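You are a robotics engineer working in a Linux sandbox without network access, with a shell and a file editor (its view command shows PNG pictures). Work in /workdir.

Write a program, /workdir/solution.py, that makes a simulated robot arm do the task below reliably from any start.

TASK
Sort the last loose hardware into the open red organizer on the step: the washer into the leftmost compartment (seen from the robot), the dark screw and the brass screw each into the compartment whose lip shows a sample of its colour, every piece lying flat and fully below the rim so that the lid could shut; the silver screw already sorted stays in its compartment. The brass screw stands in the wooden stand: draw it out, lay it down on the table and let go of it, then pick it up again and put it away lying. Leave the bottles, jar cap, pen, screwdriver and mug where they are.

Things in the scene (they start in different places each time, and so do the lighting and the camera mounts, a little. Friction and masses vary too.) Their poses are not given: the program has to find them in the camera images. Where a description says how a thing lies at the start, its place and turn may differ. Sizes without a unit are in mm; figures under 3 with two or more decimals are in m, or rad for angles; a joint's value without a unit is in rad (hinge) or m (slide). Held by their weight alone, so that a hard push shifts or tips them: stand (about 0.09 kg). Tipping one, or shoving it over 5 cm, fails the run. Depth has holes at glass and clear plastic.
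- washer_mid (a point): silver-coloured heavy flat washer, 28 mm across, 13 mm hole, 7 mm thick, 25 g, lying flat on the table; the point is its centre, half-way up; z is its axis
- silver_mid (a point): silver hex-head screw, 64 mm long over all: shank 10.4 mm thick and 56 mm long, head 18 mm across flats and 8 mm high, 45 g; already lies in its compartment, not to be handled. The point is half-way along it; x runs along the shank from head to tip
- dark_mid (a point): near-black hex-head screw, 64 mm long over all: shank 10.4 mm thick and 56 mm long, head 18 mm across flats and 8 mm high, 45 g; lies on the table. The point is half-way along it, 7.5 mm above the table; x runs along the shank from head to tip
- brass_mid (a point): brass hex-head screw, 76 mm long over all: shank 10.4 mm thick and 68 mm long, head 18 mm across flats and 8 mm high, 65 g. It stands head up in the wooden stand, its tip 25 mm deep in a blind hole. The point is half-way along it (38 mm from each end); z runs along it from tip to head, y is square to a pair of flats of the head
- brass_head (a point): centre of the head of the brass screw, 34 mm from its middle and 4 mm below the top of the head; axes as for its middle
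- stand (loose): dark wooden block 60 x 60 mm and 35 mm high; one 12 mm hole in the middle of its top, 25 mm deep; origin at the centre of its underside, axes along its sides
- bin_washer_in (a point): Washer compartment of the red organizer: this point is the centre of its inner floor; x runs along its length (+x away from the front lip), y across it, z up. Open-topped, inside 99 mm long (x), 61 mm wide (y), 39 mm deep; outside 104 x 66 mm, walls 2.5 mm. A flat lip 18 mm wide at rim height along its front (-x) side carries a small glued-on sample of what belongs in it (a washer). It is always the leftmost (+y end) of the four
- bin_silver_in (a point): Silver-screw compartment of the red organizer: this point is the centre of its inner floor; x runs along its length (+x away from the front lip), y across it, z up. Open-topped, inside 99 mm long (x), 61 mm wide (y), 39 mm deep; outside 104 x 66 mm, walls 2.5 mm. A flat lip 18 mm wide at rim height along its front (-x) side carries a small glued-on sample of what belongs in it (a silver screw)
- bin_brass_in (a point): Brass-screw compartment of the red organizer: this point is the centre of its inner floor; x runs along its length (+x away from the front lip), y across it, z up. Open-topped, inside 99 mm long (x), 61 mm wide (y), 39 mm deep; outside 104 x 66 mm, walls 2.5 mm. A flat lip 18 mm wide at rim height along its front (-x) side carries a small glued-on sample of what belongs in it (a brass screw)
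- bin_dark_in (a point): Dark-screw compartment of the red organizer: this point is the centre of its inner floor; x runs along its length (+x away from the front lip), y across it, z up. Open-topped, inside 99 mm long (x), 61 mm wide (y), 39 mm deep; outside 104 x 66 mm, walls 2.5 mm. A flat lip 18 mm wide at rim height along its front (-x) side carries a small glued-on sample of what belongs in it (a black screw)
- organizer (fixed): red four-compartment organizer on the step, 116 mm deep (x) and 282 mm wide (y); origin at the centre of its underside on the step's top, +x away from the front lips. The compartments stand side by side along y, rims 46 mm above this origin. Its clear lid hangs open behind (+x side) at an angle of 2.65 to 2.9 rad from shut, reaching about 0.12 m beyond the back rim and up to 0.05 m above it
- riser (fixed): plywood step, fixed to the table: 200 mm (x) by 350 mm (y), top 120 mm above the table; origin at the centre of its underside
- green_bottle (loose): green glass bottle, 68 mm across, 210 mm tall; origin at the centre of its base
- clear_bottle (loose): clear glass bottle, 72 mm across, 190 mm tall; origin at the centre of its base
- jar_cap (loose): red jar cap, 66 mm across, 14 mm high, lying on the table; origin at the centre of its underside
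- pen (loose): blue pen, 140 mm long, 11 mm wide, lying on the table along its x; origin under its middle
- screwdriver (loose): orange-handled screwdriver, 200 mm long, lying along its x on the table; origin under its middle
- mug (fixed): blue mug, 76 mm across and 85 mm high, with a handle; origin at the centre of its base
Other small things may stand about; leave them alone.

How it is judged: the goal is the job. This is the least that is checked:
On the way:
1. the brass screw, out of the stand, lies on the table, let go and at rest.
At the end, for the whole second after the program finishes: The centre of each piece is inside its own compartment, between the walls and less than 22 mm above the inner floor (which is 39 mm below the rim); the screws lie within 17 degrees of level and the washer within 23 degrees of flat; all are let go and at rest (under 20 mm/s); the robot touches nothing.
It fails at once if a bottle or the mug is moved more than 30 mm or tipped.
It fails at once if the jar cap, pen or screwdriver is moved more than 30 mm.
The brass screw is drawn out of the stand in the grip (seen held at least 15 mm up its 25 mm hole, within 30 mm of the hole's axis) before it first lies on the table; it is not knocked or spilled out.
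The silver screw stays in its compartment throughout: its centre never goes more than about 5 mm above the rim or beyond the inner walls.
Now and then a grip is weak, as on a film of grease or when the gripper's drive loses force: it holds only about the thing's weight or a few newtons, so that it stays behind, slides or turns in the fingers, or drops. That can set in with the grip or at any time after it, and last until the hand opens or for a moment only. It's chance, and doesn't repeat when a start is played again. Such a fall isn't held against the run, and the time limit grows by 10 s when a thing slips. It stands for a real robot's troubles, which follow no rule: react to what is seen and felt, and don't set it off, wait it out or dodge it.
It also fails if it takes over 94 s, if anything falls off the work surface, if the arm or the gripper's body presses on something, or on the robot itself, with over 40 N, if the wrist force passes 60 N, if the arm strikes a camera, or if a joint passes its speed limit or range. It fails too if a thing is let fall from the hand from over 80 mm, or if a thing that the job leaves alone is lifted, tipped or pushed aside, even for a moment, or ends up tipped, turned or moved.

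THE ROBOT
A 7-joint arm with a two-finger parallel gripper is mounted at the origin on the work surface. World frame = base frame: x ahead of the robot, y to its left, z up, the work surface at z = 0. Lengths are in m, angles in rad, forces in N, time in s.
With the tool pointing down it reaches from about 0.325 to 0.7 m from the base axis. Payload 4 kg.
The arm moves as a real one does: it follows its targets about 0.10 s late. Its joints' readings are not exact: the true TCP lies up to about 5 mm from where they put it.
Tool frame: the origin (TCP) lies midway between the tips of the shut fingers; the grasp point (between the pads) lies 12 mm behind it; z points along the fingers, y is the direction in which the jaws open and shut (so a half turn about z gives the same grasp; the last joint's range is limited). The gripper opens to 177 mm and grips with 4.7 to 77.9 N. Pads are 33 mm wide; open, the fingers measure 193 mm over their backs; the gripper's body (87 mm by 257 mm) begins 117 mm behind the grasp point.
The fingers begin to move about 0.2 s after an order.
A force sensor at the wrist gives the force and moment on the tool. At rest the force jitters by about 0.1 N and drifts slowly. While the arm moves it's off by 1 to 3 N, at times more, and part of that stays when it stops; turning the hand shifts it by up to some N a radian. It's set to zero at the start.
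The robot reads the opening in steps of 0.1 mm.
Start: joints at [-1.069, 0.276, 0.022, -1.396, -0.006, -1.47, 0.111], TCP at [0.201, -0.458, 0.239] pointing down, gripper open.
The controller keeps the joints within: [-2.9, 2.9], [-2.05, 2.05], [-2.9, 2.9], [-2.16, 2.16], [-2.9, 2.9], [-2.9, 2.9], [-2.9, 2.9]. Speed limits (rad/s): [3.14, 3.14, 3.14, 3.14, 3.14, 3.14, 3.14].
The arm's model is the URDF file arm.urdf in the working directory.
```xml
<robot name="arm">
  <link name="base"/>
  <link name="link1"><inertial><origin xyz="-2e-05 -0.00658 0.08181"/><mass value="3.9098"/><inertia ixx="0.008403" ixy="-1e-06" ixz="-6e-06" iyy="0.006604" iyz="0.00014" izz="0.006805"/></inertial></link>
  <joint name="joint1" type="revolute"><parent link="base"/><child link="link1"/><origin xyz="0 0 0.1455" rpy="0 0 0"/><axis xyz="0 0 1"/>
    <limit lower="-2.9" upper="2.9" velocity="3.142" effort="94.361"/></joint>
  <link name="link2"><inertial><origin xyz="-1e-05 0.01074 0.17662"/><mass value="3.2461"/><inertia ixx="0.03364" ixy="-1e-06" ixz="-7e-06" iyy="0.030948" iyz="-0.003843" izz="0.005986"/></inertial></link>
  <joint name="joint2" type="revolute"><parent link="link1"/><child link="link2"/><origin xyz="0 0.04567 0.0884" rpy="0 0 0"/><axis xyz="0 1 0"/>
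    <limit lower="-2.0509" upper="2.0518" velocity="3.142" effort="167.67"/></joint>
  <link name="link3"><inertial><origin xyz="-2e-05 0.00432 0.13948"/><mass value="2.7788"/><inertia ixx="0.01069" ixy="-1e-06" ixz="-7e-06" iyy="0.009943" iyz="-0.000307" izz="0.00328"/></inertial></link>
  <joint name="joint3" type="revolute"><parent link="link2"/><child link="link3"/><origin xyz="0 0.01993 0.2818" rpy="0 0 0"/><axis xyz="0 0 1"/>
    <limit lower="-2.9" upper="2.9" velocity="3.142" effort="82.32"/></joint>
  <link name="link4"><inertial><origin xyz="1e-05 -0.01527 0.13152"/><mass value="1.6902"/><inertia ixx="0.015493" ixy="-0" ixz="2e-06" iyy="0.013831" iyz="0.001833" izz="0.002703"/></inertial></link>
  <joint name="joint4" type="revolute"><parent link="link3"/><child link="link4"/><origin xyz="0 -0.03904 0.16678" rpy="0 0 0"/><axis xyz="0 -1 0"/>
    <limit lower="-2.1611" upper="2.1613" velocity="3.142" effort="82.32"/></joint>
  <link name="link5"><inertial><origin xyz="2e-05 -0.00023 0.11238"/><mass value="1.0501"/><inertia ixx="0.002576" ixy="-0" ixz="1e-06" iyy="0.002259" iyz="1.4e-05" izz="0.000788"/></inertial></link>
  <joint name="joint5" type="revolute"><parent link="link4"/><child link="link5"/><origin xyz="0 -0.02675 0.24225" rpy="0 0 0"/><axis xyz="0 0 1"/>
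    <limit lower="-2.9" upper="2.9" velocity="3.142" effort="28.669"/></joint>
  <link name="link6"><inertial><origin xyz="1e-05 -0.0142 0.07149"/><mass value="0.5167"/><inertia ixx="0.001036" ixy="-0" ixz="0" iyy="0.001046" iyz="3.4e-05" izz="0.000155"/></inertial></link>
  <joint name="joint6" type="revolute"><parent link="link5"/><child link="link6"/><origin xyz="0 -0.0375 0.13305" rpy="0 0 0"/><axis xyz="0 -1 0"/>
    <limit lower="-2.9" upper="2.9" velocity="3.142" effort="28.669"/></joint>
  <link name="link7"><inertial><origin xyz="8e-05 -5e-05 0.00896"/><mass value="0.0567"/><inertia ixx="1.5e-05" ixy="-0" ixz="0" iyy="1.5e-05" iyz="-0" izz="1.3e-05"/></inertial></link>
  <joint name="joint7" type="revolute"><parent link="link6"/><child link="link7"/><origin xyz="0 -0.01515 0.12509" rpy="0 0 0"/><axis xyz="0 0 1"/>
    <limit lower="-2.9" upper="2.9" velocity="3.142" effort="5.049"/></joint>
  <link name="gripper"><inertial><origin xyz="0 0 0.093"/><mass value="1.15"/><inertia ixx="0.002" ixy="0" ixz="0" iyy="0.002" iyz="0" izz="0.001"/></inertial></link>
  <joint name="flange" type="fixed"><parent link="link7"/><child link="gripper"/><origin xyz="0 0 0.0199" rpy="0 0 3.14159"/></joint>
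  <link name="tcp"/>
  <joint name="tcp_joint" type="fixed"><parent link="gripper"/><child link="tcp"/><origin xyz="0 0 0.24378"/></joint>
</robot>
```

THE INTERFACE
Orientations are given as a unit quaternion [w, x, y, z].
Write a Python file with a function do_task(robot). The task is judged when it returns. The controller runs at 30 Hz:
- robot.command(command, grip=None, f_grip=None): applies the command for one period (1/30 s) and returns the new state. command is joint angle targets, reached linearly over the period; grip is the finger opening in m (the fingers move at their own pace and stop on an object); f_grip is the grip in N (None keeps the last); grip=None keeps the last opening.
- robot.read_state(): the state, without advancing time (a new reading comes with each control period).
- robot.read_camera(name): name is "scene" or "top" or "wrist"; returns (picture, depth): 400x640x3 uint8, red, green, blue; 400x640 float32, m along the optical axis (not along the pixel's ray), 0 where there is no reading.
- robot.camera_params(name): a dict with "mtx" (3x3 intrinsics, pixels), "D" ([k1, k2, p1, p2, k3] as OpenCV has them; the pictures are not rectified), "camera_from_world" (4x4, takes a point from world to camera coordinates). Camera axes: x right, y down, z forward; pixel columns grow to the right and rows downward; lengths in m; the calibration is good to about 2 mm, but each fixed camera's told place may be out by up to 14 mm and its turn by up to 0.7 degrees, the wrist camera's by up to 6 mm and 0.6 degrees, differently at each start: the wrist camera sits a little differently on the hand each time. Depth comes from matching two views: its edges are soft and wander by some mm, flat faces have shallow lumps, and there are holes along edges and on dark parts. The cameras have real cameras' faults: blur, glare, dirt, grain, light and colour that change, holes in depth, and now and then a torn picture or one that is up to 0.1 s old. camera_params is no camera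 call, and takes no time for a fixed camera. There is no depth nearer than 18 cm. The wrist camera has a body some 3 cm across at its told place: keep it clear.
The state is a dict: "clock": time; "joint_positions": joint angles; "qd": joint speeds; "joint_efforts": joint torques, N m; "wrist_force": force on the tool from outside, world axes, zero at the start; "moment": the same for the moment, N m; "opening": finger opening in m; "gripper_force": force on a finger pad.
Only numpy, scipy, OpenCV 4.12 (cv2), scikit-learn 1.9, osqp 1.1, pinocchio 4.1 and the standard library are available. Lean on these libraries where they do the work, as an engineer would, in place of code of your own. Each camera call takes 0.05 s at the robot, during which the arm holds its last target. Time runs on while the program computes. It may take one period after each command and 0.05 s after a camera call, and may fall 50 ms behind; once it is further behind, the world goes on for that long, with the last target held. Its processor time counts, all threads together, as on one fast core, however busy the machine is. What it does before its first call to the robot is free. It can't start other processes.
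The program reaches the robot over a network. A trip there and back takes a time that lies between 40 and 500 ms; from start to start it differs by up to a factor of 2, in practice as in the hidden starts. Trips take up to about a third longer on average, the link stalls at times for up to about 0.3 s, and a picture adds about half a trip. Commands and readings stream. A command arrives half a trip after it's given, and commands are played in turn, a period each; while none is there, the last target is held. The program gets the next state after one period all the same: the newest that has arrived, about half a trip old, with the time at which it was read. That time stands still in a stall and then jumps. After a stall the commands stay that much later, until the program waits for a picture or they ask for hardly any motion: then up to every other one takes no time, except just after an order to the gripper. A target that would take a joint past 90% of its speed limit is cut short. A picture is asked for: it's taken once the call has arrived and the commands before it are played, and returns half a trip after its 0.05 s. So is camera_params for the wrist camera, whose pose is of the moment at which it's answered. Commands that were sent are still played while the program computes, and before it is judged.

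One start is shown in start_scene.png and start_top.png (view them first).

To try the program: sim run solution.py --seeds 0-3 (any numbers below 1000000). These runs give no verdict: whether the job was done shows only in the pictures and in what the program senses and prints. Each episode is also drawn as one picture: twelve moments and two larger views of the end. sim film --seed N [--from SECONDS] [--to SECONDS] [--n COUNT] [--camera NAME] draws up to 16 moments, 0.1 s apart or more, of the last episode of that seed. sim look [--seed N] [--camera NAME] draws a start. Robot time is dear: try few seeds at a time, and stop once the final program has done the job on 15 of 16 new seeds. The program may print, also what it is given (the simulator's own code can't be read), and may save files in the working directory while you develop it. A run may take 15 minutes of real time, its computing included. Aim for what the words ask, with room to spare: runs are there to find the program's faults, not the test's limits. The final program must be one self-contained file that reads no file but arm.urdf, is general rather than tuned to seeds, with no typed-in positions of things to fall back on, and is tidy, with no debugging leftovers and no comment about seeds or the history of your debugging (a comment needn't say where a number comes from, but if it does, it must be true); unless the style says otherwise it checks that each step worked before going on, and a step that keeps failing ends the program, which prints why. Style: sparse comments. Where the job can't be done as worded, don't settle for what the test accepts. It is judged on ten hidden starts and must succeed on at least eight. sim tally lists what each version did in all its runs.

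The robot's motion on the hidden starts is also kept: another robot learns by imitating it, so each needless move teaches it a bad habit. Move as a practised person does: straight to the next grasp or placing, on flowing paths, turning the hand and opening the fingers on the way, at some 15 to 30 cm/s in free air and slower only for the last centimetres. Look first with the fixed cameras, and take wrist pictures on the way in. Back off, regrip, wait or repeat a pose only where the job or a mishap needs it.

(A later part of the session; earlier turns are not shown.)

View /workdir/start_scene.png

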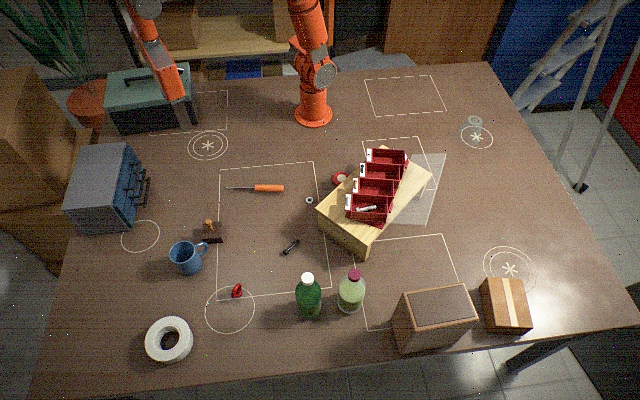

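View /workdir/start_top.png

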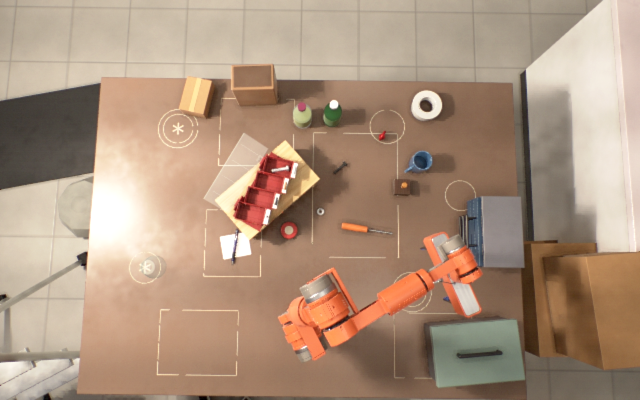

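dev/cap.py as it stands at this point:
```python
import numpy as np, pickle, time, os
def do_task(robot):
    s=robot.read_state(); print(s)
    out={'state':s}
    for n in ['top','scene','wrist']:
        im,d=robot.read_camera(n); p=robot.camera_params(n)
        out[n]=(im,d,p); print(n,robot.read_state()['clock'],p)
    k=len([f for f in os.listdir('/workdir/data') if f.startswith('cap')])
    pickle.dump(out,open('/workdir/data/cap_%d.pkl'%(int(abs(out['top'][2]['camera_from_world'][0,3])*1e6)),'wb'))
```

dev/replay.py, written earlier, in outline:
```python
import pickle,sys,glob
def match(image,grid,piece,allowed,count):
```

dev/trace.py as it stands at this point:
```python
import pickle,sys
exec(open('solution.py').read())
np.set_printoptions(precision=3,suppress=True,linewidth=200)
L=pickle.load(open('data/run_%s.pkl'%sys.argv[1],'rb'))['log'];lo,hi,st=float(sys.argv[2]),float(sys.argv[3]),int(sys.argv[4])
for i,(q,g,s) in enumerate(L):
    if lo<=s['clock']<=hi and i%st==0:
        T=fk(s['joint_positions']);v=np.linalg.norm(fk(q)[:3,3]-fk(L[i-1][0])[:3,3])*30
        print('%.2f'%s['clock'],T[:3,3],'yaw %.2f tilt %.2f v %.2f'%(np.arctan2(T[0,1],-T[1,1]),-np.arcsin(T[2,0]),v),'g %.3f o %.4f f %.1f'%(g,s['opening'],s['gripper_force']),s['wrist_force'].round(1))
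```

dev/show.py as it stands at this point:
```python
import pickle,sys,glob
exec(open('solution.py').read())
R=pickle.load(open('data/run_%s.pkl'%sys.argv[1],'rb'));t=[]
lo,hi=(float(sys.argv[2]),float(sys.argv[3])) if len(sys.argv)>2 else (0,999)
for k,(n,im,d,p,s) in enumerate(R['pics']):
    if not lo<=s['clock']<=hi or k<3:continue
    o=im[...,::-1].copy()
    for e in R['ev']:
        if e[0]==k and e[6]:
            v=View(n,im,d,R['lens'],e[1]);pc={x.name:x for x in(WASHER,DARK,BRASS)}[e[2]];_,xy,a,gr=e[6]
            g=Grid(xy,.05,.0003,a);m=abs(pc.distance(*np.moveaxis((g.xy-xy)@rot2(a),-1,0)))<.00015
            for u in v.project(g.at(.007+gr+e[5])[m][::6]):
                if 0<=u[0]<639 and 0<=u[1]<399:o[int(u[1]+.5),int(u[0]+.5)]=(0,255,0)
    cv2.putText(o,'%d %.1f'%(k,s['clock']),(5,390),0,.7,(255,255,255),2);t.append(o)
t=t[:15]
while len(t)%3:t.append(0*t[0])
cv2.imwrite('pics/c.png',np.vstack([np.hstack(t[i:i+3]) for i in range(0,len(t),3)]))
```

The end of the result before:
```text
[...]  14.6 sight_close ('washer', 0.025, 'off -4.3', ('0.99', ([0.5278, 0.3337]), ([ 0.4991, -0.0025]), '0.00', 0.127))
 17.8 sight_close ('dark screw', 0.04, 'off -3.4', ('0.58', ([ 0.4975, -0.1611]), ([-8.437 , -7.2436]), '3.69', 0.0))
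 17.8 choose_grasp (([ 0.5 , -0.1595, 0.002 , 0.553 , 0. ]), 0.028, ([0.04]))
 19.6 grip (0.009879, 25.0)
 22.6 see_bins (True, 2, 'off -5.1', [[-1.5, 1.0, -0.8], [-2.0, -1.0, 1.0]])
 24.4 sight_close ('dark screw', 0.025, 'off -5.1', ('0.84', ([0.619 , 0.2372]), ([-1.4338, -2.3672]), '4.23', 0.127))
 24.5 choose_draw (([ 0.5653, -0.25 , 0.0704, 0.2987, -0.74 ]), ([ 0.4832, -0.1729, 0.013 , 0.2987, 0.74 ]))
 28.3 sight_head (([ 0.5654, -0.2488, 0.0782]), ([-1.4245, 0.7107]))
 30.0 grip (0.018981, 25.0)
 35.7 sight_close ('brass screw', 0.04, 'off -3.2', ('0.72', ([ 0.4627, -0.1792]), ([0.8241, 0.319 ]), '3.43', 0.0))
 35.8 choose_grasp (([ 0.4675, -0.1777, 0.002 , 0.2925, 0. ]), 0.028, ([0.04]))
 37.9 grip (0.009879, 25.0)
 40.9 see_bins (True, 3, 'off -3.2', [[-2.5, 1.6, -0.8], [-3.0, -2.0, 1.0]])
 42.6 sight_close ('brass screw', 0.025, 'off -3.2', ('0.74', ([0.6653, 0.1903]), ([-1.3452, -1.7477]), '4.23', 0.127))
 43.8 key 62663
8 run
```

```bash
cd /workdir; sim run dev/cap.py --seeds 21 | grep ^seed;  mv data/cap_*.pkl data/s16.pkl; sim run dev/cap.py --seeds 100-122 | grep -c ^seed; i=17; for f in data/cap_*.pkl; do mv $f data/s$i.pkl; i=$((i+1)); done; echo $i
cat > dev/lips.py <<'E'
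import sys;sys.path.insert(0,'dev')
from replay import *
rows=[]
for key in sys.argv[1:]:
    R,S=load(key);k,pose,name,c,reach,off,res=R['ev'][0];S.shift(res[1]-c)
    k=[i for i,p in enumerate(R['pics']) if p[0]=='wrist' and fk(p[4]['joint_positions'])[2,3]>.2 and i>3][0]
    n,im,d,p,s=R['pics'][k];T=fk(s['joint_positions']);v=View(n,im,d,R['lens'],T@R['mount']);hide_hand(v,T,s['opening'],True)
    e=height_error(v,S.organizer.bin(0),.02,FLOOR_Z);O=sight_organizer(v,S.organizer,e);ev=O.samples(v,e);L=[]
    for i in range(1,4):
        g=Grid(O.bin(i)-.0625*heading(O.yaw),(.014,.034),.0002,O.yaw).at(RIM_Z+.006+e);l=v.sample(g)[...,::-1].copy();l[~v.shows(g)]//=2
        cv2.rectangle(l,(115,60),(225,80),(0,255,0));cv2.putText(l,'%s %.1f %.1f'%(key,*ev[i]),(2,130),0,.6,(255,255,255),2);L.append(l)
    rows.append(np.hstack(L))
cv2.imwrite('pics/c.png',np.vstack(rows))
E
python dev/lips.py 51323 62547 34066 84429 32616 62360 25907 45960 41766 62663
python - <<'E'
import pickle,cv2,numpy as np
o=pickle.load(open('/workdir/data/s16.pkl','rb'))
cv2.imwrite('/workdir/pics/d.png',np.vstack([np.hstack([o[n][0][...,::-1],cv2.applyColorMap((o[n][1]*110).clip(0,255).astype('u1'),20)]) for n in('scene','top')]))
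E
python dev/trace.py 62360 0 50 1 | awk '{print}' | python -c "
import sys,re
for l in sys.stdin:
    f=[float(x) for x in re.findall(r'\[([^\]]*)\]',l)[-1].split()]
    if sum(x*x for x in f)>36:print(l,end='')"
```

View /workdir/pics/c.png

View /workdir/pics/d.png

```text
seed 21: ran (1.72 s)
23
40
7.56 [0.547 0.045 0.153] yaw 0.21 tilt 0.00 v 0.29 g 0.000 o 0.0265 f 25.0 [-0.8  5.2 -2.9]
13.12 [0.477 0.285 0.208] yaw 0.77 tilt -0.00 v 0.29 g 0.028 o 0.0284 f 0.0 [-3.7  9.4 -1.2]
18.03 [ 0.547 -0.001  0.135] yaw 0.24 tilt -0.00 v 0.29 g 0.000 o 0.0099 f 25.0 [-1.2  8.6  0.7]
18.23 [0.538 0.015 0.148] yaw 0.26 tilt 0.00 v 0.29 g 0.000 o 0.0099 f 25.0 [ 0.8 -6.3 -0.4]
37.44 [0.497 0.075 0.153] yaw -0.36 tilt -0.01 v 0.23 g 0.000 o 0.0099 f 25.0 [2.7 6.3 1.1]
40.55 [0.573 0.269 0.13 ] yaw 1.01 tilt -0.00 v 0.00 g 0.028 o 0.0099 f 25.0 [-2.3 -1.   7.5]
40.58 [0.573 0.269 0.13 ] yaw 1.01 tilt -0.00 v 0.00 g 0.028 o 0.0099 f 25.0 [-2.6 -1.4 10.2]
40.62 [0.573 0.269 0.129] yaw 1.01 tilt -0.00 v 0.00 g 0.028 o 0.0099 f 25.0 [-3.3 -1.4 12.2]
40.63 [0.573 0.269 0.129] yaw 1.01 tilt -0.00 v 0.00 g 0.028 o 0.0099 f 25.0 [-3.2 -1.2 12.4]
40.68 [0.574 0.269 0.129] yaw 1.01 tilt -0.00 v 0.00 g 0.028 o 0.0099 f 25.0 [-3.4 -0.9 12.7]
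40.72 [0.574 0.269 0.129] yaw 1.01 tilt -0.00 v 0.00 g 0.028 o 0.0099 f 25.0 [-3.7 -1.  12.7]
40.75 [0.574 0.269 0.129] yaw 1.01 tilt -0.00 v 0.00 g 0.028 o 0.0099 f 25.0 [-3.5 -1.3 12. ]
40.78 [0.574 0.269 0.129] yaw 1.01 tilt -0.00 v 0.00 g 0.028 o 0.0099 f 25.0 [-3.6 -1.2 12.6]
40.81 [0.574 0.269 0.129] yaw 1.01 tilt -0.00 v 0.00 g 0.028 o 0.0099 f 25.0 [-3.6 -1.2 12.3]
```

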